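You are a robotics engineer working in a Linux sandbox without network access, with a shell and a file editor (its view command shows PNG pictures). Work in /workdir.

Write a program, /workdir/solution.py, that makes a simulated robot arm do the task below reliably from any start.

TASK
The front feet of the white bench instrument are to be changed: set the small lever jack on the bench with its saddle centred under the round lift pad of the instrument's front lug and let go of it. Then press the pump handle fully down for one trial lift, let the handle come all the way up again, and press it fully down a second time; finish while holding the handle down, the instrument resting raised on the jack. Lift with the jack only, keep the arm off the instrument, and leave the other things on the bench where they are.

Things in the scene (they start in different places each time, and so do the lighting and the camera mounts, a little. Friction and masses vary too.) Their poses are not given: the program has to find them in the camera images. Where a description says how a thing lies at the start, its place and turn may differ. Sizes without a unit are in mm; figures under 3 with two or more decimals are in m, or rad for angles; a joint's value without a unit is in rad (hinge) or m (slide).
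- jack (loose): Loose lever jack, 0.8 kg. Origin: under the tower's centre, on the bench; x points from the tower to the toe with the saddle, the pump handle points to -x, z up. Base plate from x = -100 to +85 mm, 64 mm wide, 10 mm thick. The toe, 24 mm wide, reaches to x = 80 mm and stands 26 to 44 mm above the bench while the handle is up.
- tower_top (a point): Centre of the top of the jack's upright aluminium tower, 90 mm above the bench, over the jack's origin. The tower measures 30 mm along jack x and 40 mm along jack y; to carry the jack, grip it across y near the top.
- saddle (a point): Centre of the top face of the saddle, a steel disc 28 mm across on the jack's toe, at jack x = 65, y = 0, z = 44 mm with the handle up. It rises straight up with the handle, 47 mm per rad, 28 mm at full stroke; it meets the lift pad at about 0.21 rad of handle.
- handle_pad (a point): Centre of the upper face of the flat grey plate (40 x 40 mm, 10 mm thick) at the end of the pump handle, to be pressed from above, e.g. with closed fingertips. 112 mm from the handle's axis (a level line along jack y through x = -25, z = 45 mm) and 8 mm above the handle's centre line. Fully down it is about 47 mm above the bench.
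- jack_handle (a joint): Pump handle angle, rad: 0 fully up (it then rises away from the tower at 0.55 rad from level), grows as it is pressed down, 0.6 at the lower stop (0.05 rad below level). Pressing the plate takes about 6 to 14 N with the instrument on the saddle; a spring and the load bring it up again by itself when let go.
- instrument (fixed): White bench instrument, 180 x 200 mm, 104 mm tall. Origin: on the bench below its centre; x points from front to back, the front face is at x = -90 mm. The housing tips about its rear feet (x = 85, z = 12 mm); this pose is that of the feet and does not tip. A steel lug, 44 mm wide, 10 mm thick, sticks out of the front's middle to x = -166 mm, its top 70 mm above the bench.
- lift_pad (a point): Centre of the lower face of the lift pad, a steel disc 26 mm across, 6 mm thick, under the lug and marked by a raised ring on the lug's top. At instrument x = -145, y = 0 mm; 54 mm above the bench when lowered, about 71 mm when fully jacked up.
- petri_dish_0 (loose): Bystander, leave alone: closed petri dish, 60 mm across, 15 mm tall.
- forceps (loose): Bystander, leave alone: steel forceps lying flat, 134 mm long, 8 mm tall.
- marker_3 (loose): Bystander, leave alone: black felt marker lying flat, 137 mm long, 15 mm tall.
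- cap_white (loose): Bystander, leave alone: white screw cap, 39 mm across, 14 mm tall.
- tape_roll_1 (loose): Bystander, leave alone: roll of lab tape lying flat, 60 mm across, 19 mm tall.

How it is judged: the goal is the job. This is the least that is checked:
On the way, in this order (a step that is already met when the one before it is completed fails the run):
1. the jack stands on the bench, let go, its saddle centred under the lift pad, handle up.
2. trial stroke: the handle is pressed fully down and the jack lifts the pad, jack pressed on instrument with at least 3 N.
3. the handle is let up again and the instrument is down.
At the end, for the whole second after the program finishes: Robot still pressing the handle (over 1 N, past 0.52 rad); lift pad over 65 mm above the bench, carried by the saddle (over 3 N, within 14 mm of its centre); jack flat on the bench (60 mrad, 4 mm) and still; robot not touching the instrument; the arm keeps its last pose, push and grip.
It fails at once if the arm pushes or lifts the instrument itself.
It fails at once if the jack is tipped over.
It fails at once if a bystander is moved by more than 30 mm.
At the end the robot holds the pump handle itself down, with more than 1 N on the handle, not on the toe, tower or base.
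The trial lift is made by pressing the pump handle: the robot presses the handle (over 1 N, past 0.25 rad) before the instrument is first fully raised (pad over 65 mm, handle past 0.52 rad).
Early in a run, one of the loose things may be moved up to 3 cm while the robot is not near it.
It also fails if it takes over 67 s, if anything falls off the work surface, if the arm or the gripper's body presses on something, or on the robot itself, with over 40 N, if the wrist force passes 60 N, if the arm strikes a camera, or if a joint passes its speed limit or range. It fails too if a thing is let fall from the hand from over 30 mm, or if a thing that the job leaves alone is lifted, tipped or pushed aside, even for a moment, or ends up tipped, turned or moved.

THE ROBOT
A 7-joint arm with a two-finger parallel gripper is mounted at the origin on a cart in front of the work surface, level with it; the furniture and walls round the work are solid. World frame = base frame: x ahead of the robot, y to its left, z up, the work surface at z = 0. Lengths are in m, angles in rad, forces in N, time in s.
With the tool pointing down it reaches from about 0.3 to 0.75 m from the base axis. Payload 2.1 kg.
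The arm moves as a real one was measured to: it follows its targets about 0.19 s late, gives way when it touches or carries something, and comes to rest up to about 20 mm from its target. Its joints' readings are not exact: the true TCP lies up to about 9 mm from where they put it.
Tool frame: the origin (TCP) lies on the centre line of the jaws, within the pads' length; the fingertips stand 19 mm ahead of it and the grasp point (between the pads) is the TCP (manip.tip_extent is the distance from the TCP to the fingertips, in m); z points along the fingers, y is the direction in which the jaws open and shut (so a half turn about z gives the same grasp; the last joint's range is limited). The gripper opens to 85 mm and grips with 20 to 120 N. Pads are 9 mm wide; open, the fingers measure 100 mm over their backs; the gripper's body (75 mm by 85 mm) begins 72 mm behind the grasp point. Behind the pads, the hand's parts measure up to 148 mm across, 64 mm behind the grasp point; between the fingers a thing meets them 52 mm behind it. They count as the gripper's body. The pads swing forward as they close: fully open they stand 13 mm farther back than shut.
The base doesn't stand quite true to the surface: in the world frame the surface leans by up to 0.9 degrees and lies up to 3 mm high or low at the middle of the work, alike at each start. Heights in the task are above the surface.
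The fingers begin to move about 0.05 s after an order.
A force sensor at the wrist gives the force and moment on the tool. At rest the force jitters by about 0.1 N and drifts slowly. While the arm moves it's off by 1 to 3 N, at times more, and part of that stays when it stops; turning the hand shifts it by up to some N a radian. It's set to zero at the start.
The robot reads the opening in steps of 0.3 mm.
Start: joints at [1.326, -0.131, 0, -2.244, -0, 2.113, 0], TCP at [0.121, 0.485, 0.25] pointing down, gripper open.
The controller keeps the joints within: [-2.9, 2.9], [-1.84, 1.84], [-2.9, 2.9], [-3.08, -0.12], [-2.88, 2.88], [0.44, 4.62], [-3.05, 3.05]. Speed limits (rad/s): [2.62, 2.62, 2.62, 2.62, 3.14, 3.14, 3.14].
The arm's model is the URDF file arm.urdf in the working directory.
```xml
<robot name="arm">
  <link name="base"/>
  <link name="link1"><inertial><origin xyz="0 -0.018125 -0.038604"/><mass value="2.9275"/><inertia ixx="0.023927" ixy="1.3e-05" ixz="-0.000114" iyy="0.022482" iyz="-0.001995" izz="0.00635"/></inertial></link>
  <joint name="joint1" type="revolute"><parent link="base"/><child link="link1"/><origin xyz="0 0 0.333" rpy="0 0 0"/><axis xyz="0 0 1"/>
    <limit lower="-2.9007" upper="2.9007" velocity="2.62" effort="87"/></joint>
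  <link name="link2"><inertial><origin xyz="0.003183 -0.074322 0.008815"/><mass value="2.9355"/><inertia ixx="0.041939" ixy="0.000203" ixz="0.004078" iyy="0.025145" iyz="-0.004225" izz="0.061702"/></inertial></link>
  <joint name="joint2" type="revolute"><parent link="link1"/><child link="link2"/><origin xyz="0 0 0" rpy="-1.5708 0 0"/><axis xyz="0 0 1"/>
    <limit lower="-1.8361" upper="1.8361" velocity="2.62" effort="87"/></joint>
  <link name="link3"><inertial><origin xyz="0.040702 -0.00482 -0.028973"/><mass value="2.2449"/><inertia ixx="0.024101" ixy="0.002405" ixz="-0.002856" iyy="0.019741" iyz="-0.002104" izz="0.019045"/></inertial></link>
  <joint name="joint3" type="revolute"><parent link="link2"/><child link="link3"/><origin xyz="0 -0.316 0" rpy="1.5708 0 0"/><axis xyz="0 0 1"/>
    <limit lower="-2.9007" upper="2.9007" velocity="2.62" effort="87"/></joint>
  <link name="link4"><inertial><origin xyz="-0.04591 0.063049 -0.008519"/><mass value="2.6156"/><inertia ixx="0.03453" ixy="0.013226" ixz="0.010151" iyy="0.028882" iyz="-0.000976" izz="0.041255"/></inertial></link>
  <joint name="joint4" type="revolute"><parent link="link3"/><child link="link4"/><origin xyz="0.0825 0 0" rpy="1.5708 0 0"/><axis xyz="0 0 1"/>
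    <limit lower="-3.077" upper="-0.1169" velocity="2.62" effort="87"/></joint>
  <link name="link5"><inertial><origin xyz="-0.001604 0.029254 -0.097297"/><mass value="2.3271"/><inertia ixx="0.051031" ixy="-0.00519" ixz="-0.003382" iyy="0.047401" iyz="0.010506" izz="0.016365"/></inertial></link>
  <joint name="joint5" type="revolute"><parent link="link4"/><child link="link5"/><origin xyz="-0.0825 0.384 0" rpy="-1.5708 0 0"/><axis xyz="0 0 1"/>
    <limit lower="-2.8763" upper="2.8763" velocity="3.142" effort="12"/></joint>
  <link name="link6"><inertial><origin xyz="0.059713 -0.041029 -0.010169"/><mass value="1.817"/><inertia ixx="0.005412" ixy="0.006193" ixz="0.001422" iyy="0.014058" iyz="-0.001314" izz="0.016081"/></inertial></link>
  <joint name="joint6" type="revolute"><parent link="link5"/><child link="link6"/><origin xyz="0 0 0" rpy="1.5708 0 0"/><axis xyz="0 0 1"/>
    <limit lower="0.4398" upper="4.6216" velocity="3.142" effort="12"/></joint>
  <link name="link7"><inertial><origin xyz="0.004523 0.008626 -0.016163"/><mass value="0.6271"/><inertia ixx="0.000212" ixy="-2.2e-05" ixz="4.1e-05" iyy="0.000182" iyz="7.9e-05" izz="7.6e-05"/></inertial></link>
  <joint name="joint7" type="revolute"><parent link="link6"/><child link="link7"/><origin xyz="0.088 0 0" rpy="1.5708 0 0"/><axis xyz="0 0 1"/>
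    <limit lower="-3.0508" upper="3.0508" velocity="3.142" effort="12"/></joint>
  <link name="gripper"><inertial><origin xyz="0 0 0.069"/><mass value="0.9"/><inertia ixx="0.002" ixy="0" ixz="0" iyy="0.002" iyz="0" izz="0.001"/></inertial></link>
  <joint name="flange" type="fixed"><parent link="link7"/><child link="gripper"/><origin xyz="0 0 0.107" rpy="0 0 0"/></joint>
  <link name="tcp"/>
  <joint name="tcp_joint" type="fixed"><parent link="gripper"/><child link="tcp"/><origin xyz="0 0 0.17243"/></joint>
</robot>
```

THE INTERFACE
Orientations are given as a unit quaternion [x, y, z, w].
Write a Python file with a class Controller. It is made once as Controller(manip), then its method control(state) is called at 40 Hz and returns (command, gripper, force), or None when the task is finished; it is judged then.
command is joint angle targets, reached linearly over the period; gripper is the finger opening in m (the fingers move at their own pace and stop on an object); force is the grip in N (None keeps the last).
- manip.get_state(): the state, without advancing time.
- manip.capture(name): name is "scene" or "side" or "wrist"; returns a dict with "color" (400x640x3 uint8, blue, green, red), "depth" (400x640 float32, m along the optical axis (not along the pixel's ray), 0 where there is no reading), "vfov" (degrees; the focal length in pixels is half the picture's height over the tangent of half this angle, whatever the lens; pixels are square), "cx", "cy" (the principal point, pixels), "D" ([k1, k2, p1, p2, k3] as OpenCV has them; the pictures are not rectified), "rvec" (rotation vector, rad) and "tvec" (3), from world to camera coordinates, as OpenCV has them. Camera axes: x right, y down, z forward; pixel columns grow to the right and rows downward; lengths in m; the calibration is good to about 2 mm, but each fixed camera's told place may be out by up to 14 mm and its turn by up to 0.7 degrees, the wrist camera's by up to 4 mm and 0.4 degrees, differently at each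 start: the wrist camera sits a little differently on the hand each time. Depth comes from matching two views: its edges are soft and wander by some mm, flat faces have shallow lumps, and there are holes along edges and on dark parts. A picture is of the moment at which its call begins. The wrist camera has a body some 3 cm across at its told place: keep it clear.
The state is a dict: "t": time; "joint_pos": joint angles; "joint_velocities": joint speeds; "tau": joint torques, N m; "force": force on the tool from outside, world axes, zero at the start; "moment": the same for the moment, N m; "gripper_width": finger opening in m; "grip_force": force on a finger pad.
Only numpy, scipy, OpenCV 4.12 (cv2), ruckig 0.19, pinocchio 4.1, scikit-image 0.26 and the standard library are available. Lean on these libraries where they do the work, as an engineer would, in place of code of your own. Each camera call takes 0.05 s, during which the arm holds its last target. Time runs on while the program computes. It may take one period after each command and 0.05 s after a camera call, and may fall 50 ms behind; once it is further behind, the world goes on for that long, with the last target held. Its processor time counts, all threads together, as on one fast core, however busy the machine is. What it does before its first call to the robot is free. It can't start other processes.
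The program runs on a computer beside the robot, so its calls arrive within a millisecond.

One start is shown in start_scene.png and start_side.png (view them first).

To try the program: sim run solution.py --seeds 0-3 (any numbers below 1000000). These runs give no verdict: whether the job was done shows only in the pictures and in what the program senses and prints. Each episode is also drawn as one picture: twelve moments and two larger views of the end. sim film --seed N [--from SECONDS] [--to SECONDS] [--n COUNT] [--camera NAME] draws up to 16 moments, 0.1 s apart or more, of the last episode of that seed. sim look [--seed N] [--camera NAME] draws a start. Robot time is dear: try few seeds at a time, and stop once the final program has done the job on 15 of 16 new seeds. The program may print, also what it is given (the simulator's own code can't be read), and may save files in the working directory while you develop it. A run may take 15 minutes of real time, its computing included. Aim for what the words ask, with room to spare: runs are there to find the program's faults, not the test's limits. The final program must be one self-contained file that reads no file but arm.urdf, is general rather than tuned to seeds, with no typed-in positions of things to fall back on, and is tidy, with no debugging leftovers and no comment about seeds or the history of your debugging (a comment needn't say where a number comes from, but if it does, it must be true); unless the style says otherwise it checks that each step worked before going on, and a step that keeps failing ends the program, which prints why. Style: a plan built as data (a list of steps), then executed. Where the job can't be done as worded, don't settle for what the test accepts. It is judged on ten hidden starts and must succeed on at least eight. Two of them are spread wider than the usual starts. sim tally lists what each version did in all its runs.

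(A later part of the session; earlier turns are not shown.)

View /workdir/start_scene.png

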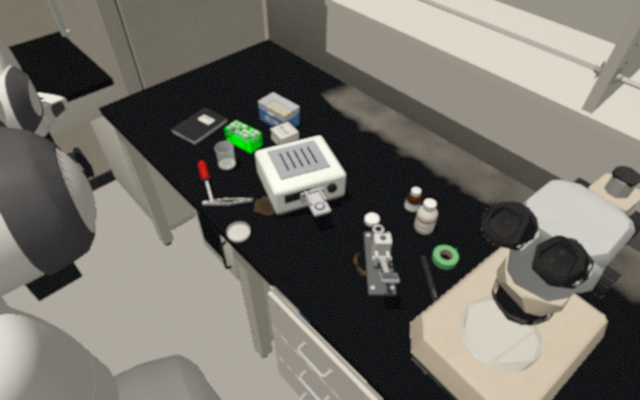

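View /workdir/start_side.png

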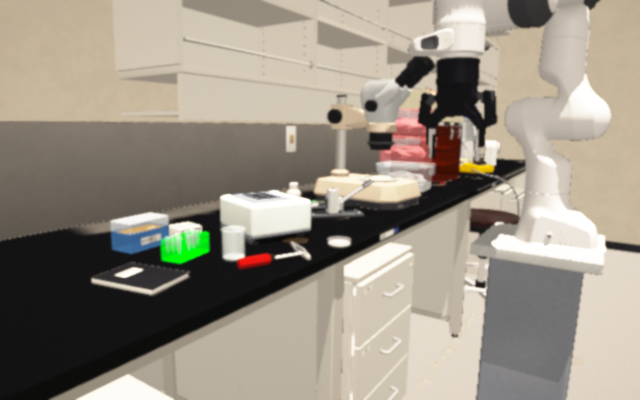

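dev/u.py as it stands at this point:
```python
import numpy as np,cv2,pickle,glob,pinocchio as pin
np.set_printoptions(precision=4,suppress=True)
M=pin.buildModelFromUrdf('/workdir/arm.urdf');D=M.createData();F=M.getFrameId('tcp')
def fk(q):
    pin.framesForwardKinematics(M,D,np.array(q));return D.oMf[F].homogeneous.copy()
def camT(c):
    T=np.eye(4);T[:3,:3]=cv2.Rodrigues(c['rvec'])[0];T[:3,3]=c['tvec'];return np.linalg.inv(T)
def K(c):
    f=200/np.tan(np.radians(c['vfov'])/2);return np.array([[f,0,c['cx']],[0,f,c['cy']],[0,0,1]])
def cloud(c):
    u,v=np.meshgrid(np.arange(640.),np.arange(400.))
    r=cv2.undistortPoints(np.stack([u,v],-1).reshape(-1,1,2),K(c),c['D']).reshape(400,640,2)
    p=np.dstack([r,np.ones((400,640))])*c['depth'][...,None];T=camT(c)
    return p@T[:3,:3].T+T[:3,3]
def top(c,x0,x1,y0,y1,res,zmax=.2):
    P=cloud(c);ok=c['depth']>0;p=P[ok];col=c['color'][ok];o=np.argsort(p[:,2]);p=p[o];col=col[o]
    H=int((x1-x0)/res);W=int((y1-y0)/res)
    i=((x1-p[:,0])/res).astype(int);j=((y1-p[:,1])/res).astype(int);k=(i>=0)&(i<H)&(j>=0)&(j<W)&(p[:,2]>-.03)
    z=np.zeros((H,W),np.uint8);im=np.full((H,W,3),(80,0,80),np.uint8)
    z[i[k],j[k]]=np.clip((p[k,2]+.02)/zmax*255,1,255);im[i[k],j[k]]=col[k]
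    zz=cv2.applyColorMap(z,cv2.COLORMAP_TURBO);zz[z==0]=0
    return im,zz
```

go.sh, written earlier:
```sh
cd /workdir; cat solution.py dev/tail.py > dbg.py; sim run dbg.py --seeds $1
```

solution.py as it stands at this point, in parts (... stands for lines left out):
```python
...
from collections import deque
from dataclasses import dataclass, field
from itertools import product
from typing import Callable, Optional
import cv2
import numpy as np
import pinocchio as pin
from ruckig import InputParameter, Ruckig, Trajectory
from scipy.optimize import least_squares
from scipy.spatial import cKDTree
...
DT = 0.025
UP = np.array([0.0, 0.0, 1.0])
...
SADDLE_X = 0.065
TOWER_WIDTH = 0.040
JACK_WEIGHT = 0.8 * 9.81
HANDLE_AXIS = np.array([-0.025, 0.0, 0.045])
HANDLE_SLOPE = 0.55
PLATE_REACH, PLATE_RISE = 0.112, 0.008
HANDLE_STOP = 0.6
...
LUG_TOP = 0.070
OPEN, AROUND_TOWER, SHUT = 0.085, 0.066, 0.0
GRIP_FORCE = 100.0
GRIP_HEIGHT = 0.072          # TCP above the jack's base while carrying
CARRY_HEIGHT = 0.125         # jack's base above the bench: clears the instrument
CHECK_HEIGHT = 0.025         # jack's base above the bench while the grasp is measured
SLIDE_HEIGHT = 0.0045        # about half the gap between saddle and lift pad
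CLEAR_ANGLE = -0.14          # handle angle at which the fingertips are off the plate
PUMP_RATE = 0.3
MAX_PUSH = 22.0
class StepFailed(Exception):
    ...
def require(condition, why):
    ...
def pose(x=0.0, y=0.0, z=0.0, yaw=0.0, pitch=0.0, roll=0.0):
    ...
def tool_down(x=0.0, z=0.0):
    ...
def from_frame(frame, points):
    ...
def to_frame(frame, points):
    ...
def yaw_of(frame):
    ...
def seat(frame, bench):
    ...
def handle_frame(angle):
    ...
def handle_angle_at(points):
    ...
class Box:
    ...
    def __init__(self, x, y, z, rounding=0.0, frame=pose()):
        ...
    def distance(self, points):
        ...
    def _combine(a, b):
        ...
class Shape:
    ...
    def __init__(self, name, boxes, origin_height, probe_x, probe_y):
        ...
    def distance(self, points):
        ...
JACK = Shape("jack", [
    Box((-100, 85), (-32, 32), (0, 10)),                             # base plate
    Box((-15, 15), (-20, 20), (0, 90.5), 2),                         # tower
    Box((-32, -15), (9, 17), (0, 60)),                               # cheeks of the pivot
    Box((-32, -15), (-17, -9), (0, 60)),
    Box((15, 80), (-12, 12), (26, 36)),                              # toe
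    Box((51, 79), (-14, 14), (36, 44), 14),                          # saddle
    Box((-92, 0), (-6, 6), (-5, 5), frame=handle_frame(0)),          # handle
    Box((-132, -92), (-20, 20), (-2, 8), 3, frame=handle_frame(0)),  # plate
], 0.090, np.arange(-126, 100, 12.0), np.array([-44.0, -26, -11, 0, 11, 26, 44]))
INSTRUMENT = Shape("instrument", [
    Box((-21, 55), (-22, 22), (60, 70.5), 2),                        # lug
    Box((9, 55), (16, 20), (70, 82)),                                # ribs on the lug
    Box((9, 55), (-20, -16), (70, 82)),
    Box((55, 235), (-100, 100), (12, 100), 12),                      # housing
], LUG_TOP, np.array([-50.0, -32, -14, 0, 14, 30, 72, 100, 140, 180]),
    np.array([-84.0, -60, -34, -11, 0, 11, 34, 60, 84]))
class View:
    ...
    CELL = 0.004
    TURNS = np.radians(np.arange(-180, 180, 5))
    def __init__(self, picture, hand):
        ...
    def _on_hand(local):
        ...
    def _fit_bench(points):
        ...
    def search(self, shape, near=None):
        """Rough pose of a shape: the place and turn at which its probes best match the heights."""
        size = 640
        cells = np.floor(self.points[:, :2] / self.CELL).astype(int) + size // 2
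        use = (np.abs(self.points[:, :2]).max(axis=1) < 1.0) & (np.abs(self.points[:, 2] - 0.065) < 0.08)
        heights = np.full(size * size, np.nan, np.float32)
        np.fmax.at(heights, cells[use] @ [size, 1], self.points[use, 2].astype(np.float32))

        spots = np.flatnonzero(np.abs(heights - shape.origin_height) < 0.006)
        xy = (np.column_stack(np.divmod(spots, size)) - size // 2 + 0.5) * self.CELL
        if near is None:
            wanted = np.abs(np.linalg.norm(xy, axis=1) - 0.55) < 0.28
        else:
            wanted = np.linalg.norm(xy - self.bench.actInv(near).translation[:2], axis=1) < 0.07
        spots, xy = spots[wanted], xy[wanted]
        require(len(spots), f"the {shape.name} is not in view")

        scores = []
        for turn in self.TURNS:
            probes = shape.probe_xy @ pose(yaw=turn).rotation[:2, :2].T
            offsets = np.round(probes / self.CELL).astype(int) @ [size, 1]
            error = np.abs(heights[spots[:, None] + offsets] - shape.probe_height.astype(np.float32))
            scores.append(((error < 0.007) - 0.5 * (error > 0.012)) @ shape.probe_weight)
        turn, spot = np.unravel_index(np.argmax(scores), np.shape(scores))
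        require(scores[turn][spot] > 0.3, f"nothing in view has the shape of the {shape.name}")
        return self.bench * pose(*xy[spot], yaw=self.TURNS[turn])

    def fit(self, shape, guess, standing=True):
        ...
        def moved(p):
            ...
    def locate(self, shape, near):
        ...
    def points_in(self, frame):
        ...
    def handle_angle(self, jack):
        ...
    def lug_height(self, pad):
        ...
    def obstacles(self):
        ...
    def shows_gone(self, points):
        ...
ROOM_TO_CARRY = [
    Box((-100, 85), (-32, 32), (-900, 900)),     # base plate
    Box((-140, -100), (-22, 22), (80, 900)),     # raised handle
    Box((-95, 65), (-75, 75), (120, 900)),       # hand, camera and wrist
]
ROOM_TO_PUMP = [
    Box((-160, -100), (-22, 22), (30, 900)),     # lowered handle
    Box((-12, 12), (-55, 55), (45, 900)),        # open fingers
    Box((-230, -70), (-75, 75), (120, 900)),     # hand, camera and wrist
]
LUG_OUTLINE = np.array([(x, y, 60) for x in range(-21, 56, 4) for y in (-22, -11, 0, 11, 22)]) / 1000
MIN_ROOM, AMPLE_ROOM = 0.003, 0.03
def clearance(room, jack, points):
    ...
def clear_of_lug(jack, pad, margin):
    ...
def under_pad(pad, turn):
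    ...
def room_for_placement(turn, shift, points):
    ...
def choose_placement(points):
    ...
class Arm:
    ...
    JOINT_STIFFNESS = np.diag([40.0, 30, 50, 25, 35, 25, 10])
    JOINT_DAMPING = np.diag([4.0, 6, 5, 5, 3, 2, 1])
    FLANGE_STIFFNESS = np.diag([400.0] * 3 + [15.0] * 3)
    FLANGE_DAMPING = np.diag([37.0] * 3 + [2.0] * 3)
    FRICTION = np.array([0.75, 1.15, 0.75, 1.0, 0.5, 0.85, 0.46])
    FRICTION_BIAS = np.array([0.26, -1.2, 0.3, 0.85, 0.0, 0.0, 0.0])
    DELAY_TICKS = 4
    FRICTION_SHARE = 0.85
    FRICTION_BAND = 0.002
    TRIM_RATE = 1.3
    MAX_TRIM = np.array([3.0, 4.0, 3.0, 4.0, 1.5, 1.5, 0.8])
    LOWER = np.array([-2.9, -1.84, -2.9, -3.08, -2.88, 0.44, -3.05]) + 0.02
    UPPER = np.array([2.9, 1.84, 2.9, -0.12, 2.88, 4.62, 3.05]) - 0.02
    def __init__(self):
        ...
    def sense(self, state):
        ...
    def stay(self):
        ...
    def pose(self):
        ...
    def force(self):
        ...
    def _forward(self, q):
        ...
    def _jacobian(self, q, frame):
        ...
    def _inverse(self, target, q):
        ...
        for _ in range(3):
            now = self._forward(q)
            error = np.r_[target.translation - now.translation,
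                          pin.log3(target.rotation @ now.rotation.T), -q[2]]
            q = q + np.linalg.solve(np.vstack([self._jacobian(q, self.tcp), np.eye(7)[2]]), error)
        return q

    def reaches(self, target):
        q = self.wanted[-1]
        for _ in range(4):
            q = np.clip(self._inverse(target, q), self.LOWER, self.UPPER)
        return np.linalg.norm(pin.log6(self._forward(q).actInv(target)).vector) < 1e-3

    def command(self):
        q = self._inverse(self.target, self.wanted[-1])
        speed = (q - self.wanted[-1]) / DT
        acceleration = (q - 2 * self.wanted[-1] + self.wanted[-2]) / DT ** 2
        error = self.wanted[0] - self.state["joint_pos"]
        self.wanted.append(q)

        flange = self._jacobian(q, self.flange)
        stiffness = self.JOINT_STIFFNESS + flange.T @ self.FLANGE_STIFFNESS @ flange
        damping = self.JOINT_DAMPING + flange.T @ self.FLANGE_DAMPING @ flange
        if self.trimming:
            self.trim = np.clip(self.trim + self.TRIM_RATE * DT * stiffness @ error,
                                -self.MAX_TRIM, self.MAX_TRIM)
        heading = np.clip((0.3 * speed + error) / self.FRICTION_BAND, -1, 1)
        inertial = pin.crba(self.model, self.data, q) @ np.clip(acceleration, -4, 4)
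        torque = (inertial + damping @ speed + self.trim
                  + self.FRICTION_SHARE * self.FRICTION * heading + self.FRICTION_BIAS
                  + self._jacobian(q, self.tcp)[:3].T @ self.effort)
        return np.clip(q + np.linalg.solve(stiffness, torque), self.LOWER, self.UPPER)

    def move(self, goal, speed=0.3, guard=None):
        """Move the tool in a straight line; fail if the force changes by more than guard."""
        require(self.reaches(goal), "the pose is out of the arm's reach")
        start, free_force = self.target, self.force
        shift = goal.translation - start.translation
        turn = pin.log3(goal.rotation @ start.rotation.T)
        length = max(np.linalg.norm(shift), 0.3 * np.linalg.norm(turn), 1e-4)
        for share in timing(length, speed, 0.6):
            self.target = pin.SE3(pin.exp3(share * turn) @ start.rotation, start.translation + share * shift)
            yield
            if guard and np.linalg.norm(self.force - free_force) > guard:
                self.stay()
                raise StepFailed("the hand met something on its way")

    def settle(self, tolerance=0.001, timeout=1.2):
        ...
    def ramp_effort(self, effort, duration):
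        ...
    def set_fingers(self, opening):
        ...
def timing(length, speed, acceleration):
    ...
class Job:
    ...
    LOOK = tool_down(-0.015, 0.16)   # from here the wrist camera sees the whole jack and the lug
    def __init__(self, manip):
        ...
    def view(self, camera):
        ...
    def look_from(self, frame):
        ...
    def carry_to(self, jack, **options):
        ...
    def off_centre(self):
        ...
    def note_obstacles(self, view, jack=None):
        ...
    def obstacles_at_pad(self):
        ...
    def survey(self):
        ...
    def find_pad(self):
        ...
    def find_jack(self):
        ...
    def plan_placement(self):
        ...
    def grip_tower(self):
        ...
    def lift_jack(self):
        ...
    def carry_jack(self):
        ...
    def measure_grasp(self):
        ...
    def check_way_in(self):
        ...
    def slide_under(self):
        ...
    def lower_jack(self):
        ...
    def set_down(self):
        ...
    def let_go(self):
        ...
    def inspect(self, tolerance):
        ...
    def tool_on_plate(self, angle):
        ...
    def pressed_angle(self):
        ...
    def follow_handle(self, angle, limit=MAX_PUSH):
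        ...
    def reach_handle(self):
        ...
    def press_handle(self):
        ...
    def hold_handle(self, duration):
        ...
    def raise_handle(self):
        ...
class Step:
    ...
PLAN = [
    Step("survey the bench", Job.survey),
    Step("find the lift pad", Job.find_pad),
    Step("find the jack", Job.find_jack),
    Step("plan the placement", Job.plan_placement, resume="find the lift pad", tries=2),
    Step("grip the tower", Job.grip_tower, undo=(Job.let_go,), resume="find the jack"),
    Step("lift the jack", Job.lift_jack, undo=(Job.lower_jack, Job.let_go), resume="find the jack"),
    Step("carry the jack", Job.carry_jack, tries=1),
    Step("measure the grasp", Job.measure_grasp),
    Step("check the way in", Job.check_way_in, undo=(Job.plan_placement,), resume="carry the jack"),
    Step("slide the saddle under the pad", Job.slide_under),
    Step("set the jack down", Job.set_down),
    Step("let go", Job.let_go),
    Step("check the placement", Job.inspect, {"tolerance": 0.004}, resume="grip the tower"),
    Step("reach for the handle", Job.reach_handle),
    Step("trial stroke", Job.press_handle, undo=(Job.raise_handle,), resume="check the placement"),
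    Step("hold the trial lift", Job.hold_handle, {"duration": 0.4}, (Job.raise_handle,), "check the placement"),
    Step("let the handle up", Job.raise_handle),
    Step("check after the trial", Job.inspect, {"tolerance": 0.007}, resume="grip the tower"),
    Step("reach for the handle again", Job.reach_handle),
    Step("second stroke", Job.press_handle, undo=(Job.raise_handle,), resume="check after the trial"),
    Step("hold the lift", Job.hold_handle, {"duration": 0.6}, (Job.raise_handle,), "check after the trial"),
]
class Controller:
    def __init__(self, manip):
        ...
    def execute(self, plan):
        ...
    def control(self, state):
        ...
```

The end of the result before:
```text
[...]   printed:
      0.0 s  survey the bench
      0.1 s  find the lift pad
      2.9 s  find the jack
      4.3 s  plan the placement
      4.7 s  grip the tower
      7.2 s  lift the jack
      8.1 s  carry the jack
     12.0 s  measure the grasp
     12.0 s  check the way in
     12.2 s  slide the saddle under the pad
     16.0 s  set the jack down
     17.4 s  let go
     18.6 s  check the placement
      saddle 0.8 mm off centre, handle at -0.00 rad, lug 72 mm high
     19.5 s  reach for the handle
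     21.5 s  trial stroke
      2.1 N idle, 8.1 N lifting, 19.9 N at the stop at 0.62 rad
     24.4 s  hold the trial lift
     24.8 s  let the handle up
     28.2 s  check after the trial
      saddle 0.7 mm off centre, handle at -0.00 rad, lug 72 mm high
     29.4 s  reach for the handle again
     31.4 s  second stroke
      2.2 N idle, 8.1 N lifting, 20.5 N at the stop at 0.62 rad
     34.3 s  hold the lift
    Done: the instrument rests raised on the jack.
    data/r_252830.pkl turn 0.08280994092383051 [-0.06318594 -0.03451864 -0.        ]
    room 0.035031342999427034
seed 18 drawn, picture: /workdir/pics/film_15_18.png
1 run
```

```bash
cd /workdir; sed -n '/^class Job/,$p' solution.py; cat > dev/mg.py <<'E'
import sys;sys.path[:0]=['.','dev']
from u import *
src=open('solution.py').read().replace("        require(scores[turn][spot] >","        far=np.linalg.norm(xy-xy[spot],axis=1)>.04;print('%s %.2f/%.2f'%(shape.name[:4],scores[turn][spot],np.array(scores)[:,far].max(initial=-1)),end='  ')\n        require(scores[turn][spot] >")
exec(src)
for f in sorted(glob.glob('data/r_*')):
    log,caps=pickle.load(open(f,'rb'));V=[View(c,pin.SE3(fk(c['q']))) for c in caps[:4]]
    a=V[0].search(JACK);b=V[0].search(INSTRUMENT);V[1].search(INSTRUMENT,b);a=V[2].search(JACK,a)
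    if '243754' not in f:V[3].search(JACK,a)
    print()
E
python3 dev/mg.py
```

```text
class Job:
    """What is known of the scene, and the steps. A step is a generator that yields once a tick."""

    LOOK = tool_down(-0.015, 0.16)   # from here the wrist camera sees the whole jack and the lug

    def __init__(self, manip):
        self.manip, self.arm = manip, Arm()
        self.jack = self.pad = None      # poses on the bench
        self.turn = self.shift = None    # the placement: see choose_placement
        self.grasp = None                # the tool in the frame of the jack that it holds
        self.obstacles = None            # points on everything but the jack and the instrument
        self.empty_force = None          # the force sensor's reading with the hand free

    def view(self, camera):
        return View(self.manip.capture(camera), self.arm.pose)

    def look_from(self, frame):
        self.arm.opening = OPEN
        yield from self.arm.move(frame * self.LOOK, guard=12)
        yield from self.arm.settle(tolerance=0.01)
        return self.view("wrist")

    def carry_to(self, jack, **options):
        yield from self.arm.move(jack * self.grasp, **options)

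    def off_centre(self):
        """How far the saddle is from the pad's centre line."""
        return np.linalg.norm(self.pad.actInv(self.jack * pose(SADDLE_X)).translation[:2])

    def note_obstacles(self, view, jack=None):
        """Update the obstacles from a view, leaving out the instrument and the jack at the pose given."""
        points = np.vstack([self.obstacles[~view.shows_gone(self.obstacles)], view.obstacles()])
        for shape, frame in ((INSTRUMENT, self.pad), (JACK, jack)):
            if frame is not None:
                # Soft depth edges trail far from tall parts, but stay above the flat bystanders.
                margin = np.where(to_frame(self.pad, points)[:, 2] > 0.025, 0.035, 0.011)
                points = points[shape.distance(to_frame(frame, points)) > margin]
        neighbours = cKDTree(points).query_ball_point(points, 0.009, return_length=True)
        self.obstacles = points[neighbours >= 5]         # lone points are depth noise

    def obstacles_at_pad(self):
        points = to_frame(self.pad, self.obstacles)
        return points[np.linalg.norm(points[:, :2] + [0.12, 0.0], axis=1) < 0.26]

    def survey(self):
        yield
        view = self.view("scene")
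        self.jack, self.pad = view.search(JACK), view.search(INSTRUMENT)
        points = view.obstacles()
        self.obstacles = points[points[:, 2] > 0.15]     # the wrist camera sees the lower ones better

    def find_pad(self):
        view = yield from self.look_from(under_pad(self.pad, 0.0))
        self.pad = view.locate(INSTRUMENT, self.pad)
        self.note_obstacles(view)

    def find_jack(self):
        view = yield from self.look_from(self.jack)
        self.jack = view.locate(JACK, self.jack)
        self.note_obstacles(view, self.jack)

    def plan_placement(self):
        self.turn, self.shift = choose_placement(self.obstacles_at_pad())
        yield

    def grip_tower(self):
        arm = self.arm
        self.grasp, arm.opening = tool_down(-0.003, GRIP_HEIGHT), AROUND_TOWER
        yield from arm.move(self.jack * pose(z=0.055) * self.grasp, guard=10)
        yield from arm.move(self.jack * self.grasp, speed=0.1, guard=10)
        yield from arm.settle(tolerance=0.0015)
        moved = self.jack.actInv(self.view("wrist").locate(JACK, self.jack))
        require(np.linalg.norm(moved.translation) < 0.005 and abs(yaw_of(moved)) < 0.08,
                "the jack is no longer where it was seen")
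        self.empty_force, arm.trimming = arm.force, False
        yield from arm.set_fingers(SHUT)
        width = arm.state["gripper_width"]
        require(abs(width - TOWER_WIDTH) < 0.006, f"the fingers closed to {width * 1000:.0f} mm, not on the tower")

    def lift_jack(self):
        arm = self.arm
        yield from arm.ramp_effort(JACK_WEIGHT * UP, 0.4)
        arm.trimming = True
        yield from self.carry_to(self.jack * pose(z=SLIDE_HEIGHT), speed=0.03)
        yield from arm.settle(tolerance=0.002, timeout=0.6)
        weight = (self.empty_force - arm.force) @ UP
        require(weight > 0.3 * JACK_WEIGHT, f"the hand bears only {weight:.1f} N of the jack's weight")

    def carry_jack(self):
        """Bring the jack over everything to where it slides in; not needed for a small correction."""
        if self.off_centre() < 0.02:
            return
        start = self.jack
        while not clear_of_lug(start, self.pad, 0.006):
            start = start * pose(-0.005)
        if start is not self.jack:
            yield from self.carry_to(start * pose(z=SLIDE_HEIGHT), speed=0.06, guard=8)
        entry = under_pad(self.pad * pose(*self.shift), self.turn)
        yield from self.carry_to(start * pose(z=CARRY_HEIGHT), guard=12)
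        yield from self.carry_to(entry * pose(z=CARRY_HEIGHT), guard=12)
        yield from self.carry_to(entry * pose(z=CHECK_HEIGHT), speed=0.15, guard=10)
        yield from self.arm.settle(tolerance=0.003)
        self.jack = entry

    def measure_grasp(self):
        """See how the jack sits in the hand and how the bench lies under it."""
        yield
        view, hand = self.view("wrist"), self.arm.pose
        grasp = view.fit(JACK, hand * self.grasp.inverse(), standing=False).actInv(hand)
        slip = pin.log3(grasp.rotation @ self.grasp.rotation.T)
        require(np.linalg.norm(slip) < 0.15, "the jack has turned in the hand")
        self.grasp = grasp
        self.jack, self.pad = seat(self.jack, view.bench), seat(self.pad, view.bench)
        self.note_obstacles(view, hand * grasp.inverse())

    def check_way_in(self):
        shift = self.pad.actInv(self.jack * pose(SADDLE_X)).translation
        room = room_for_placement(self.turn, shift, self.obstacles_at_pad())
        require(room > 0.0, "something is in the jack's way")
        yield

    def slide_under(self):
        yield from self.carry_to(self.jack * pose(z=SLIDE_HEIGHT), speed=0.06, guard=10)
        yield from self.arm.settle()
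        goal = under_pad(self.pad, self.turn)
        yield from self.carry_to(goal * pose(z=SLIDE_HEIGHT), speed=0.05, guard=8)
        yield from self.arm.settle(tolerance=0.0007)
        self.jack = goal

    def lower_jack(self):
        self.arm.trimming = False
        yield from self.carry_to(self.jack * pose(z=-0.001), speed=0.008)
        yield from self.arm.ramp_effort(-1.0 * UP, 0.5)
        yield from self.arm.settle(tolerance=0.005)

    def set_down(self):
        yield from self.lower_jack()
        weight = (self.empty_force - self.arm.force) @ UP
        require(weight < 0.6 * JACK_WEIGHT, f"the hand still bears {weight:.1f} N of the jack's weight")

    def let_go(self):
        arm = self.arm
        arm.stay()
        arm.effort = np.zeros(3)
        yield from arm.set_fingers(AROUND_TOWER)
        arm.trimming = True
        require(arm.state["gripper_width"] > AROUND_TOWER - 0.005, "the fingers did not open")
        yield from arm.move(arm.target * pose(z=-0.05), guard=10)

    def inspect(self, tolerance):
        """Check that the saddle is centred, the handle up and the instrument down."""
        view = yield from self.look_from(self.jack)
        self.jack, self.pad = view.locate(JACK, self.jack), view.fit(INSTRUMENT, self.pad)
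        self.turn = yaw_of(self.pad.actInv(self.jack))
        off, angle, lug = self.off_centre(), view.handle_angle(self.jack), view.lug_height(self.pad)
        print(f"  saddle {off * 1000:.1f} mm off centre, handle at {angle:.2f} rad, lug {lug * 1000:.0f} mm high")
        require(off < tolerance, "the saddle is not centred under the pad")
        require(angle < 0.05, "the handle is not up")
        require(lug < LUG_TOP + 0.005, "the instrument is not down")

    def tool_on_plate(self, angle):
        """Tool pose that has the shut fingertips on the middle of the handle's plate."""
        x, _, z = (handle_frame(angle) * pose(-PLATE_REACH, 0.0, PLATE_RISE)).translation
        return self.jack * tool_down(x, z + self.manip.tip_extent)

    def pressed_angle(self):
        tip = self.arm.pose * pose(z=self.manip.tip_extent)
        return handle_angle_at(self.jack.actInv(tip).translation)

    def follow_handle(self, angle, limit=MAX_PUSH):
        """Aim at a handle angle, answering the handle's force up to a limit; returns that force."""
        arm = self.arm
        normal = (self.jack * handle_frame(self.pressed_angle())).rotation[:, 2]
        push = (arm.force - self.empty_force) @ normal
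        arm.target = self.tool_on_plate(angle)
        arm.effort = arm.effort + 0.3 * (-np.clip(push, 0.0, limit) * normal - arm.effort)
        return push

    def reach_handle(self):
        arm = self.arm
        arm.opening = SHUT
        above = self.tool_on_plate(CLEAR_ANGLE)
        yield from arm.move(above * pose(z=-0.012), guard=10)
        yield from arm.set_fingers(SHUT)
        require(arm.state["gripper_width"] < 0.004, "the fingers did not shut")
        yield from arm.move(above, speed=0.1, guard=10)
        yield from arm.settle(tolerance=0.0015)
        self.empty_force = arm.force

    def press_handle(self):
        """Follow the plate's arc until the handle stands against its stop."""
        self.arm.trimming = False
        aim, trail = CLEAR_ANGLE, deque(maxlen=10)
        idle, loaded = [], []        # forces before and after the saddle meets the pad
        for tick in range(round(8.0 / DT)):
            angle = self.pressed_angle()
            trail.append(angle)
            load = np.median(loaded) if loaded else 0.0
            aim = min(aim + PUMP_RATE * DT * min(1.0, (tick + 1) / 8), angle + 0.08)
            push = self.follow_handle(aim, min(load + 4.0, MAX_PUSH) if angle > 0.48 else MAX_PUSH)
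            if 0.05 < angle < 0.15:
                idle.append(push)
            elif 0.33 < angle < 0.48:
                loaded.append(push)
            elif angle > 0.5 and np.ptp(trail) < 0.006 and push > load + 5.0:
                break
            require(angle < HANDLE_STOP + 0.08, "the fingertips have left the plate")
            yield
        else:
            raise StepFailed(f"the handle found no stop (at {angle:.2f} rad with {push:.1f} N)")
        spring = np.median(idle)
        print(f"  {spring:.1f} N idle, {load:.1f} N lifting, {push:.1f} N at the stop at {angle:.2f} rad")
        require(angle > HANDLE_STOP - 0.06, "the handle has stuck short of its stop")
        require(load > spring + 2.0, "the handle went down without the instrument's weight on the saddle")

    def hold_handle(self, duration):
        start = self.pressed_angle()
        for _ in range(round(duration / DT)):
            yield
        push = (self.arm.force - self.empty_force) @ UP
        require(push > 4.0 and abs(self.pressed_angle() - start) < 0.02, "the handle was not held down")

    def raise_handle(self):
        """Ride up with the handle until the fingertips are off it."""
        arm = self.arm
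        start = handle_angle_at(self.jack.actInv(arm.target * pose(z=self.manip.tip_extent)).translation)
        for share in timing(start - CLEAR_ANGLE, 1.3 * PUMP_RATE, 1.5):
            self.follow_handle(start + share * (CLEAR_ANGLE - start))
            yield
        yield from arm.ramp_effort(np.zeros(3), 0.15)
        arm.trimming = True
        yield from arm.move(arm.target * pose(z=-0.015))


# ---------------------------------------------------------------- the plan

@dataclass
class Step:
    name: str
    action: Callable
    arguments: dict = field(default_factory=dict)
    undo: tuple = ()                 # actions that make things safe after the step has failed
    resume: Optional[str] = None     # the step to go on from after that; by default the same
    tries: int = 3


PLAN = [
    Step("survey the bench", Job.survey),
    Step("find the lift pad", Job.find_pad),
    Step("find the jack", Job.find_jack),
    Step("plan the placement", Job.plan_placement, resume="find the lift pad", tries=2),
    Step("grip the tower", Job.grip_tower, undo=(Job.let_go,), resume="find the jack"),
    Step("lift the jack", Job.lift_jack, undo=(Job.lower_jack, Job.let_go), resume="find the jack"),
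    Step("carry the jack", Job.carry_jack, tries=1),
    Step("measure the grasp", Job.measure_grasp),
    Step("check the way in", Job.check_way_in, undo=(Job.plan_placement,), resume="carry the jack"),
    Step("slide the saddle under the pad", Job.slide_under),
    Step("set the jack down", Job.set_down),
    Step("let go", Job.let_go),
    Step("check the placement", Job.inspect, {"tolerance": 0.004}, resume="grip the tower"),
    Step("reach for the handle", Job.reach_handle),
    Step("trial stroke", Job.press_handle, undo=(Job.raise_handle,), resume="check the placement"),
    Step("hold the trial lift", Job.hold_handle, {"duration": 0.4}, (Job.raise_handle,), "check the placement"),
    Step("let the handle up", Job.raise_handle),
    Step("check after the trial", Job.inspect, {"tolerance": 0.007}, resume="grip the tower"),
    Step("reach for the handle again", Job.reach_handle),
    Step("second stroke", Job.press_handle, undo=(Job.raise_handle,), resume="check after the trial"),
    Step("hold the lift", Job.hold_handle, {"duration": 0.6}, (Job.raise_handle,), "check after the trial"),
]


class Controller:
    def __init__(self, manip):
        self.job = Job(manip)
        self.progress = self.execute(PLAN)

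    def execute(self, plan):
        names = [step.name for step in plan]
        failures = dict.fromkeys(names, 0)
        index = 0
        while index < len(plan):
            step = plan[index]
            print(f"{self.job.arm.state['t']:5.1f} s  {step.name}")
            try:
                yield from step.action(self.job, **step.arguments)
                index += 1
            except StepFailed as failure:
                failures[step.name] += 1
                print(f"  failed: {failure}")
                for action in step.undo:
                    yield from action(self.job)
                require(failures[step.name] < step.tries, f"could not {step.name}: {failure}")
                index = names.index(step.resume or step.name)
        print("Done: the instrument rests raised on the jack.")

    def control(self, state):
        arm = self.job.arm
        arm.sense(state)
        try:
            next(self.progress)
        except StopIteration:
            return None
        except StepFailed as failure:
            print(f"Giving up: {failure}")
            return None
        return arm.command(), arm.opening, GRIP_FORCE
jack 0.63/0.24  inst 0.94/0.43  inst 0.64/0.27  jack 0.71/-1.00  
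jack 0.53/0.19  inst 0.96/0.48  inst 0.63/-1.00  jack 0.70/-1.00  jack 0.53/-1.00  
jack 0.58/0.16  inst 0.91/0.42  inst 0.62/-1.00  jack 0.78/0.19  jack 0.66/-1.00  
jack 0.60/0.25  inst 0.96/0.56  inst 0.63/0.35  jack 0.75/0.26  jack 0.69/-1.00  
jack 0.57/0.21  inst 0.92/0.42  inst 0.63/0.37  jack 0.69/0.24  jack 0.62/-1.00  
jack 0.61/0.20  inst 0.98/0.64  inst 0.61/-1.00  jack 0.72/0.26  jack 0.62/-1.00  
jack 0.60/0.21  inst 0.93/0.45  inst 0.63/0.31  jack 0.80/-1.00  jack 0.66/-1.00  
jack 0.61/0.18  inst 0.94/0.48  inst 0.66/0.35  jack 0.76/0.24  jack 0.66/-1.00  
jack 0.63/0.19  inst 0.90/0.43  inst 0.64/0.27  jack 0.72/0.23  jack 0.65/-0.01
```

```bash
cd /workdir; sed -i 's/norm(moved.translation) < 0.005/norm(moved.translation) < 0.008/; s/lug < LUG_TOP + 0.005/lug < LUG_TOP + 0.007/' solution.py; python3 dev/v.py data/r_262845.pkl data/r_247694.pkl data/r_252830.pkl; for s in 1000-1003 1004-1007; do sim run solution.py --seeds $s | tee -a final.log | grep -v ' s  [a-z]'; done
```

```text
data/r_262845.pkl colour off [-0.4 -0.5] mm (0.85 0.66) housing rise 8 free 1.9 held xy 2.0 z -9.6..-3.6 end [-4.  -0.1 18.4] ymin -0.002 T 39.5
data/r_247694.pkl colour off [0.8 1.6] mm (0.92 0.74) housing rise 7 free 1.8 held xy 1.4 z -8.8..-4.4 end [-4.1  1.  21.1] ymin -0.007 T 35.9
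data/r_252830.pkl colour off [ 1. -0.] mm (0.88 0.78) housing rise 8 free 1.8 held xy 1.3 z -10.0..-4.2 end [-5.2 -2.2 20.8] ymin 0.036 T 34.9
seed 1000: ran (36.92 s, 1.04 s of it while the program computed)
  peaks (forces smoothed over 0.04 s; joint_speed as a share of its limit): {'wrist_N': 25.74, 'joint_speed': 0.28}
  printed:
      saddle 1.5 mm off centre, handle at -0.00 rad, lug 72 mm high
      2.1 N idle, 7.2 N lifting, 19.3 N at the stop at 0.61 rad
      saddle 1.6 mm off centre, handle at -0.01 rad, lug 72 mm high
      1.8 N idle, 6.9 N lifting, 19.0 N at the stop at 0.61 rad
    Done: the instrument rests raised on the jack.
seed 1001: ran (1.52 s, 0.15 s of it while the program computed)
  peaks (forces smoothed over 0.04 s; joint_speed as a share of its limit): {'wrist_N': 0.04, 'joint_speed': 0.0}
  printed:
      failed: the pose is out of the arm's reach
      failed: the pose is out of the arm's reach
      failed: the pose is out of the arm's reach
    Giving up: could not find the lift pad: the pose is out of the arm's reach
seed 1002: ran (1.56 s, 0.18 s of it while the program computed)
  peaks (forces smoothed over 0.04 s; joint_speed as a share of its limit): {'wrist_N': 0.04, 'joint_speed': 0.0}
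  printed:
      failed: the pose is out of the arm's reach
      failed: the pose is out of the arm's reach
      failed: the pose is out of the arm's reach
    Giving up: could not find the lift pad: the pose is out of the arm's reach
seed 1003: ran (36.41 s, 1.16 s of it while the program computed)
  peaks (forces smoothed over 0.04 s; joint_speed as a share of its limit): {'wrist_N': 26.19, 'joint_speed': 0.26}
  printed:
      saddle 1.9 mm off centre, handle at -0.00 rad, lug 72 mm high
      2.0 N idle, 8.8 N lifting, 19.7 N at the stop at 0.60 rad
      saddle 2.3 mm off centre, handle at -0.00 rad, lug 72 mm high
      1.6 N idle, 8.5 N lifting, 19.9 N at the stop at 0.60 rad
    Done: the instrument rests raised on the jack.
seed 1000 drawn, picture: /workdir/pics/film_19_1000.png
seed 1001 drawn, picture: /workdir/pics/film_19_1001.png
seed 1002 drawn, picture: /workdir/pics/film_19_1002.png
seed 1003 drawn, picture: /workdir/pics/film_19_1003.png
4 run
seed 1004: ran (36.7 s, 1.02 s of it while the program computed)
  peaks (forces smoothed over 0.04 s; joint_speed as a share of its limit): {'wrist_N': 25.12, 'joint_speed': 0.31}
  printed:
      saddle 1.3 mm off centre, handle at -0.01 rad, lug 72 mm high
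      2.1 N idle, 7.3 N lifting, 18.7 N at the stop at 0.62 rad
      saddle 1.1 mm off centre, handle at -0.00 rad, lug 72 mm high
      2.0 N idle, 7.3 N lifting, 18.4 N at the stop at 0.62 rad
    Done: the instrument rests raised on the jack.
seed 1005: ran (36.69 s, 1.09 s of it while the program computed)
  peaks (forces smoothed over 0.04 s; joint_speed as a share of its limit): {'wrist_N': 26.17, 'joint_speed': 0.27}
  printed:
      saddle 0.3 mm off centre, handle at -0.00 rad, lug 72 mm high
      1.8 N idle, 7.6 N lifting, 19.3 N at the stop at 0.64 rad
      saddle 0.3 mm off centre, handle at -0.00 rad, lug 72 mm high
      1.8 N idle, 7.4 N lifting, 18.4 N at the stop at 0.63 rad
    Done: the instrument rests raised on the jack.
seed 1006: ran (36.71 s, 1.13 s of it while the program computed)
  peaks (forces smoothed over 0.04 s; joint_speed as a share of its limit): {'wrist_N': 22.59, 'joint_speed': 0.25}
  printed:
      saddle 0.6 mm off centre, handle at -0.00 rad, lug 72 mm high
      1.8 N idle, 6.6 N lifting, 17.5 N at the stop at 0.58 rad
      saddle 1.4 mm off centre, handle at -0.00 rad, lug 72 mm high
      2.1 N idle, 7.1 N lifting, 17.1 N at the stop at 0.58 rad
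    Done: the instrument rests raised on the jack.
seed 1007: ran (1.53 s, 0.16 s of it while the program computed)
  peaks (forces smoothed over 0.04 s; joint_speed as a share of its limit): {'wrist_N': 0.04, 'joint_speed': 0.0}
  printed:
      failed: the pose is out of the arm's reach
      failed: the pose is out of the arm's reach
      failed: the pose is out of the arm's reach
    Giving up: could not find the lift pad: the pose is out of the arm's reach
seed 1004 drawn, picture: /workdir/pics/film_23_1004.png
seed 1005 drawn, picture: /workdir/pics/film_23_1005.png
seed 1006 drawn, picture: /workdir/pics/film_23_1006.png
seed 1007 drawn, picture: /workdir/pics/film_23_1007.png
4 run
```

```bash
cd /workdir; cat > dev/rc.py <<'E'
import sys;sys.path[:0]=['.','dev']
from u import *
import solution as S,time
arm=S.Arm();q0=np.array([1.326,-.1286,0,-2.2433,0,2.1127,0]);arm.sense(dict(joint_pos=q0,force=np.zeros(3)))
rng=np.random.default_rng(0);bad=0;trueb=0;t=time.time()
for i in range(300):
    T=S.pose(rng.uniform(.4,.7),rng.uniform(-.1,.3),0,rng.uniform(.3,1.8),*rng.uniform(-.025,.025,2))*S.Job.LOOK
    q=q0
    for u in np.linspace(0,1,40):q=arm._inverse(pin.SE3.Interpolate(arm.target,T,u),q)
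    ok=np.all(q>arm.LOWER)&np.all(q<arm.UPPER)&(np.linalg.norm(arm._forward(q).translation-T.translation)<1e-4);trueb+=not ok;bad+=ok!=arm.reaches(T)
print('wrong',bad,'truly unreachable',trueb,'far pose:',arm.reaches(S.pose(1.0,.2)*S.Job.LOOK))
E
python3 dev/rc.py; python3 - <<'E'
s=open('solution.py').read()
a=s.index("    def reaches");b=s.index("    def command")
s=s[:a]+'''    def reaches(self, path):
        """Whether the arm can follow a chain of close tool poses within its joints' ranges."""
        q = self.wanted[-1]
        for target in path:
            q = self._inverse(target, q)
            miss = np.linalg.norm(self._forward(q).translation - target.translation)
            if miss > 0.001 or np.any(q < self.LOWER) or np.any(q > self.UPPER):
                return False
        return True

'''+s[b:]
def r(a,b):
    global s
    assert s.count(a)==1,(s.count(a),a);s=s.replace(a,b)
r('''        require(self.reaches(goal), "the pose is out of the arm's reach")
''','')
r('''        for share in timing(length, speed, 0.6):
            self.target = pin.SE3(pin.exp3(share * turn) @ start.rotation, start.translation + share * shift)
''','''        path = [pin.SE3(pin.exp3(share * turn) @ start.rotation, start.translation + share * shift)
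                for share in timing(length, speed, 0.6)]
        require(self.reaches(path[::3]), "the move leaves the arm's reach")
        for self.target in path:
''')
open('solution.py','w').write(s)
t=open('dev/rc.py').read().replace("arm.reaches(T)","R(T)").replace("arm.reaches(S.pose(1.0","R(S.pose(1.0").replace("rng=np","def R(T):\n    t0=arm.target\n    try:next(arm.move(T));return True\n    except S.StepFailed:return False\n    finally:arm.target=t0\nrng=np")+"t=time.process_time();R(T);print(time.process_time()-t)"
open('dev/rc.py','w').write(t)
E
python3 dev/rc.py
```

```text
wrong 142 truly unreachable 0 far pose: False
wrong 0 truly unreachable 0 far pose: False
0.002645322999999866
```

```bash
cd /workdir; sh dev/go.sh 1001,1002,1007 > t.log || cat t.log; grep -v ' s  [a-z]' t.log; python3 dev/v.py $(grep -o 'data/r_[0-9]*.pkl' t.log)
```

```bash
cd /workdir; rm final.log; for s in 2000-2003 2004-2007; do sim run solution.py --seeds $s | tee -a final.log | grep -v ' s  [a-z]'; done
```

```text
seed 1001: ran (38.18 s, 1.13 s of it while the program computed)
  peaks (forces smoothed over 0.04 s; joint_speed as a share of its limit): {'wrist_N': 24.61, 'joint_speed': 0.29}
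  printed:
      saddle 2.2 mm off centre, handle at -0.00 rad, lug 72 mm high
      2.0 N idle, 7.7 N lifting, 18.6 N at the stop at 0.59 rad
      saddle 2.6 mm off centre, handle at -0.00 rad, lug 72 mm high
      1.8 N idle, 7.7 N lifting, 18.7 N at the stop at 0.59 rad
    Done: the instrument rests raised on the jack.
    data/r_236028.pkl turn -0.5248851570879336 [-0.06318594  0.03451864 -0.        ]
    room 0.023541688702859706
seed 1002: ran (37.68 s, 1.18 s of it while the program computed)
  peaks (forces smoothed over 0.04 s; joint_speed as a share of its limit): {'wrist_N': 25.25, 'joint_speed': 0.3}
  printed:
      saddle 1.6 mm off centre, handle at -0.00 rad, lug 72 mm high
      2.1 N idle, 8.2 N lifting, 19.1 N at the stop at 0.63 rad
      saddle 1.5 mm off centre, handle at -0.00 rad, lug 72 mm high
      2.0 N idle, 8.4 N lifting, 19.3 N at the stop at 0.63 rad
    Done: the instrument rests raised on the jack.
    data/r_250642.pkl turn -0.3110033248414873 [-0.072 -0.    -0.   ]
    room 0.0213937920326643
seed 1007: ran (35.92 s, 1.14 s of it while the program computed)
  peaks (forces smoothed over 0.04 s; joint_speed as a share of its limit): {'wrist_N': 23.55, 'joint_speed': 0.25}
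  printed:
      saddle 2.3 mm off centre, handle at -0.00 rad, lug 72 mm high
      1.8 N idle, 6.8 N lifting, 17.6 N at the stop at 0.60 rad
      saddle 2.4 mm off centre, handle at -0.00 rad, lug 72 mm high
      1.9 N idle, 6.7 N lifting, 17.5 N at the stop at 0.60 rad
    Done: the instrument rests raised on the jack.
    data/r_250908.pkl turn -0.10946839571467207 [-0.056 -0.    -0.   ]
    room 0.035653389870187624
seed 1001 drawn, picture: /workdir/pics/film_26_1001.png
seed 1002 drawn, picture: /workdir/pics/film_26_1002.png
seed 1007 drawn, picture: /workdir/pics/film_26_1007.png
3 run
data/r_236028.pkl colour off [2.4 0.4] mm (0.93 0.78) housing rise 8 free 2.1 held xy 1.6 z -11.1..-4.7 end [-4.3  0.7 19.3] ymin -0.023 T 36.7
data/r_250642.pkl colour off [ 1.  -0.1] mm (0.92 0.72) housing rise 6 free 1.8 held xy 1.7 z -9.7..-3.9 end [-5.7 -1.4 19.6] ymin -0.026 T 36.2
data/r_250908.pkl colour off [-0.   1.5] mm (0.88 0.78) housing rise 8 free 2.0 held xy 1.4 z -8.9..-3.4 end [-3.8  1.5 18.6] ymin -0.021 T 34.4
```

```text
seed 2000: ran (37.06 s, 1.08 s of it while the program computed)
  peaks (forces smoothed over 0.04 s; joint_speed as a share of its limit): {'wrist_N': 24.66, 'joint_speed': 0.28}
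  printed:
      saddle 0.8 mm off centre, handle at -0.00 rad, lug 72 mm high
      2.0 N idle, 7.3 N lifting, 18.6 N at the stop at 0.62 rad
      saddle 0.7 mm off centre, handle at -0.00 rad, lug 72 mm high
      1.8 N idle, 6.8 N lifting, 17.2 N at the stop at 0.62 rad
    Done: the instrument rests raised on the jack.
seed 2001: ran (37.47 s, 1.17 s of it while the program computed)
  peaks (forces smoothed over 0.04 s; joint_speed as a share of its limit): {'wrist_N': 22.59, 'joint_speed': 0.25}
  printed:
      saddle 1.0 mm off centre, handle at -0.00 rad, lug 72 mm high
      1.6 N idle, 7.1 N lifting, 17.2 N at the stop at 0.60 rad
      saddle 0.7 mm off centre, handle at -0.00 rad, lug 72 mm high
      2.0 N idle, 7.0 N lifting, 17.3 N at the stop at 0.61 rad
    Done: the instrument rests raised on the jack.
seed 2002: ran (37.26 s, 0.98 s of it while the program computed)
  peaks (forces smoothed over 0.04 s; joint_speed as a share of its limit): {'wrist_N': 24.43, 'joint_speed': 0.26}
  printed:
      saddle 0.5 mm off centre, handle at -0.00 rad, lug 72 mm high
      1.9 N idle, 8.0 N lifting, 18.9 N at the stop at 0.61 rad
      saddle 1.3 mm off centre, handle at -0.00 rad, lug 72 mm high
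      2.2 N idle, 7.7 N lifting, 17.9 N at the stop at 0.60 rad
    Done: the instrument rests raised on the jack.
seed 2003: ran (36.03 s, 1.13 s of it while the program computed)
  peaks (forces smoothed over 0.04 s; joint_speed as a share of its limit): {'wrist_N': 26.25, 'joint_speed': 0.25}
  printed:
      saddle 0.8 mm off centre, handle at -0.00 rad, lug 72 mm high
      2.0 N idle, 8.8 N lifting, 19.8 N at the stop at 0.58 rad
      saddle 0.4 mm off centre, handle at -0.00 rad, lug 72 mm high
      2.2 N idle, 9.0 N lifting, 19.9 N at the stop at 0.58 rad
    Done: the instrument rests raised on the jack.
seed 2000 drawn, picture: /workdir/pics/film_30_2000.png
seed 2001 drawn, picture: /workdir/pics/film_30_2001.png
seed 2002 drawn, picture: /workdir/pics/film_30_2002.png
seed 2003 drawn, picture: /workdir/pics/film_30_2003.png
4 run
seed 2004: ran (36.31 s, 1.08 s of it while the program computed)
  peaks (forces smoothed over 0.04 s; joint_speed as a share of its limit): {'wrist_N': 23.39, 'joint_speed': 0.25}
  printed:
      saddle 0.4 mm off centre, handle at -0.01 rad, lug 72 mm high
      1.8 N idle, 7.2 N lifting, 17.5 N at the stop at 0.57 rad
      saddle 0.7 mm off centre, handle at -0.01 rad, lug 72 mm high
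      1.9 N idle, 7.4 N lifting, 17.7 N at the stop at 0.57 rad
    Done: the instrument rests raised on the jack.
seed 2005: ran (37.02 s, 1.04 s of it while the program computed)
  peaks (forces smoothed over 0.04 s; joint_speed as a share of its limit): {'wrist_N': 22.21, 'joint_speed': 0.33}
  printed:
      saddle 1.1 mm off centre, handle at -0.01 rad, lug 72 mm high
      1.7 N idle, 7.4 N lifting, 17.3 N at the stop at 0.61 rad
      saddle 0.5 mm off centre, handle at -0.00 rad, lug 72 mm high
      2.0 N idle, 7.4 N lifting, 17.1 N at the stop at 0.61 rad
    Done: the instrument rests raised on the jack.
seed 2006: ran (37.34 s, 0.99 s of it while the program computed)
  peaks (forces smoothed over 0.04 s; joint_speed as a share of its limit): {'wrist_N': 23.37, 'joint_speed': 0.25}
  printed:
      saddle 0.5 mm off centre, handle at -0.00 rad, lug 72 mm high
      2.2 N idle, 7.5 N lifting, 17.6 N at the stop at 0.61 rad
      saddle 0.7 mm off centre, handle at -0.00 rad, lug 72 mm high
      1.9 N idle, 7.2 N lifting, 16.9 N at the stop at 0.61 rad
    Done: the instrument rests raised on the jack.
seed 2007: ran (37.89 s, 1.09 s of it while the program computed)
  peaks (forces smoothed over 0.04 s; joint_speed as a share of its limit): {'wrist_N': 23.69, 'joint_speed': 0.29}
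  printed:
      saddle 0.9 mm off centre, handle at -0.00 rad, lug 72 mm high
      2.1 N idle, 7.4 N lifting, 18.0 N at the stop at 0.60 rad
      saddle 1.8 mm off centre, handle at -0.00 rad, lug 72 mm high
      2.0 N idle, 7.6 N lifting, 17.9 N at the stop at 0.60 rad
    Done: the instrument rests raised on the jack.
seed 2004 drawn, picture: /workdir/pics/film_34_2004.png
seed 2005 drawn, picture: /workdir/pics/film_34_2005.png
seed 2006 drawn, picture: /workdir/pics/film_34_2006.png
seed 2007 drawn, picture: /workdir/pics/film_34_2007.png
4 run
```

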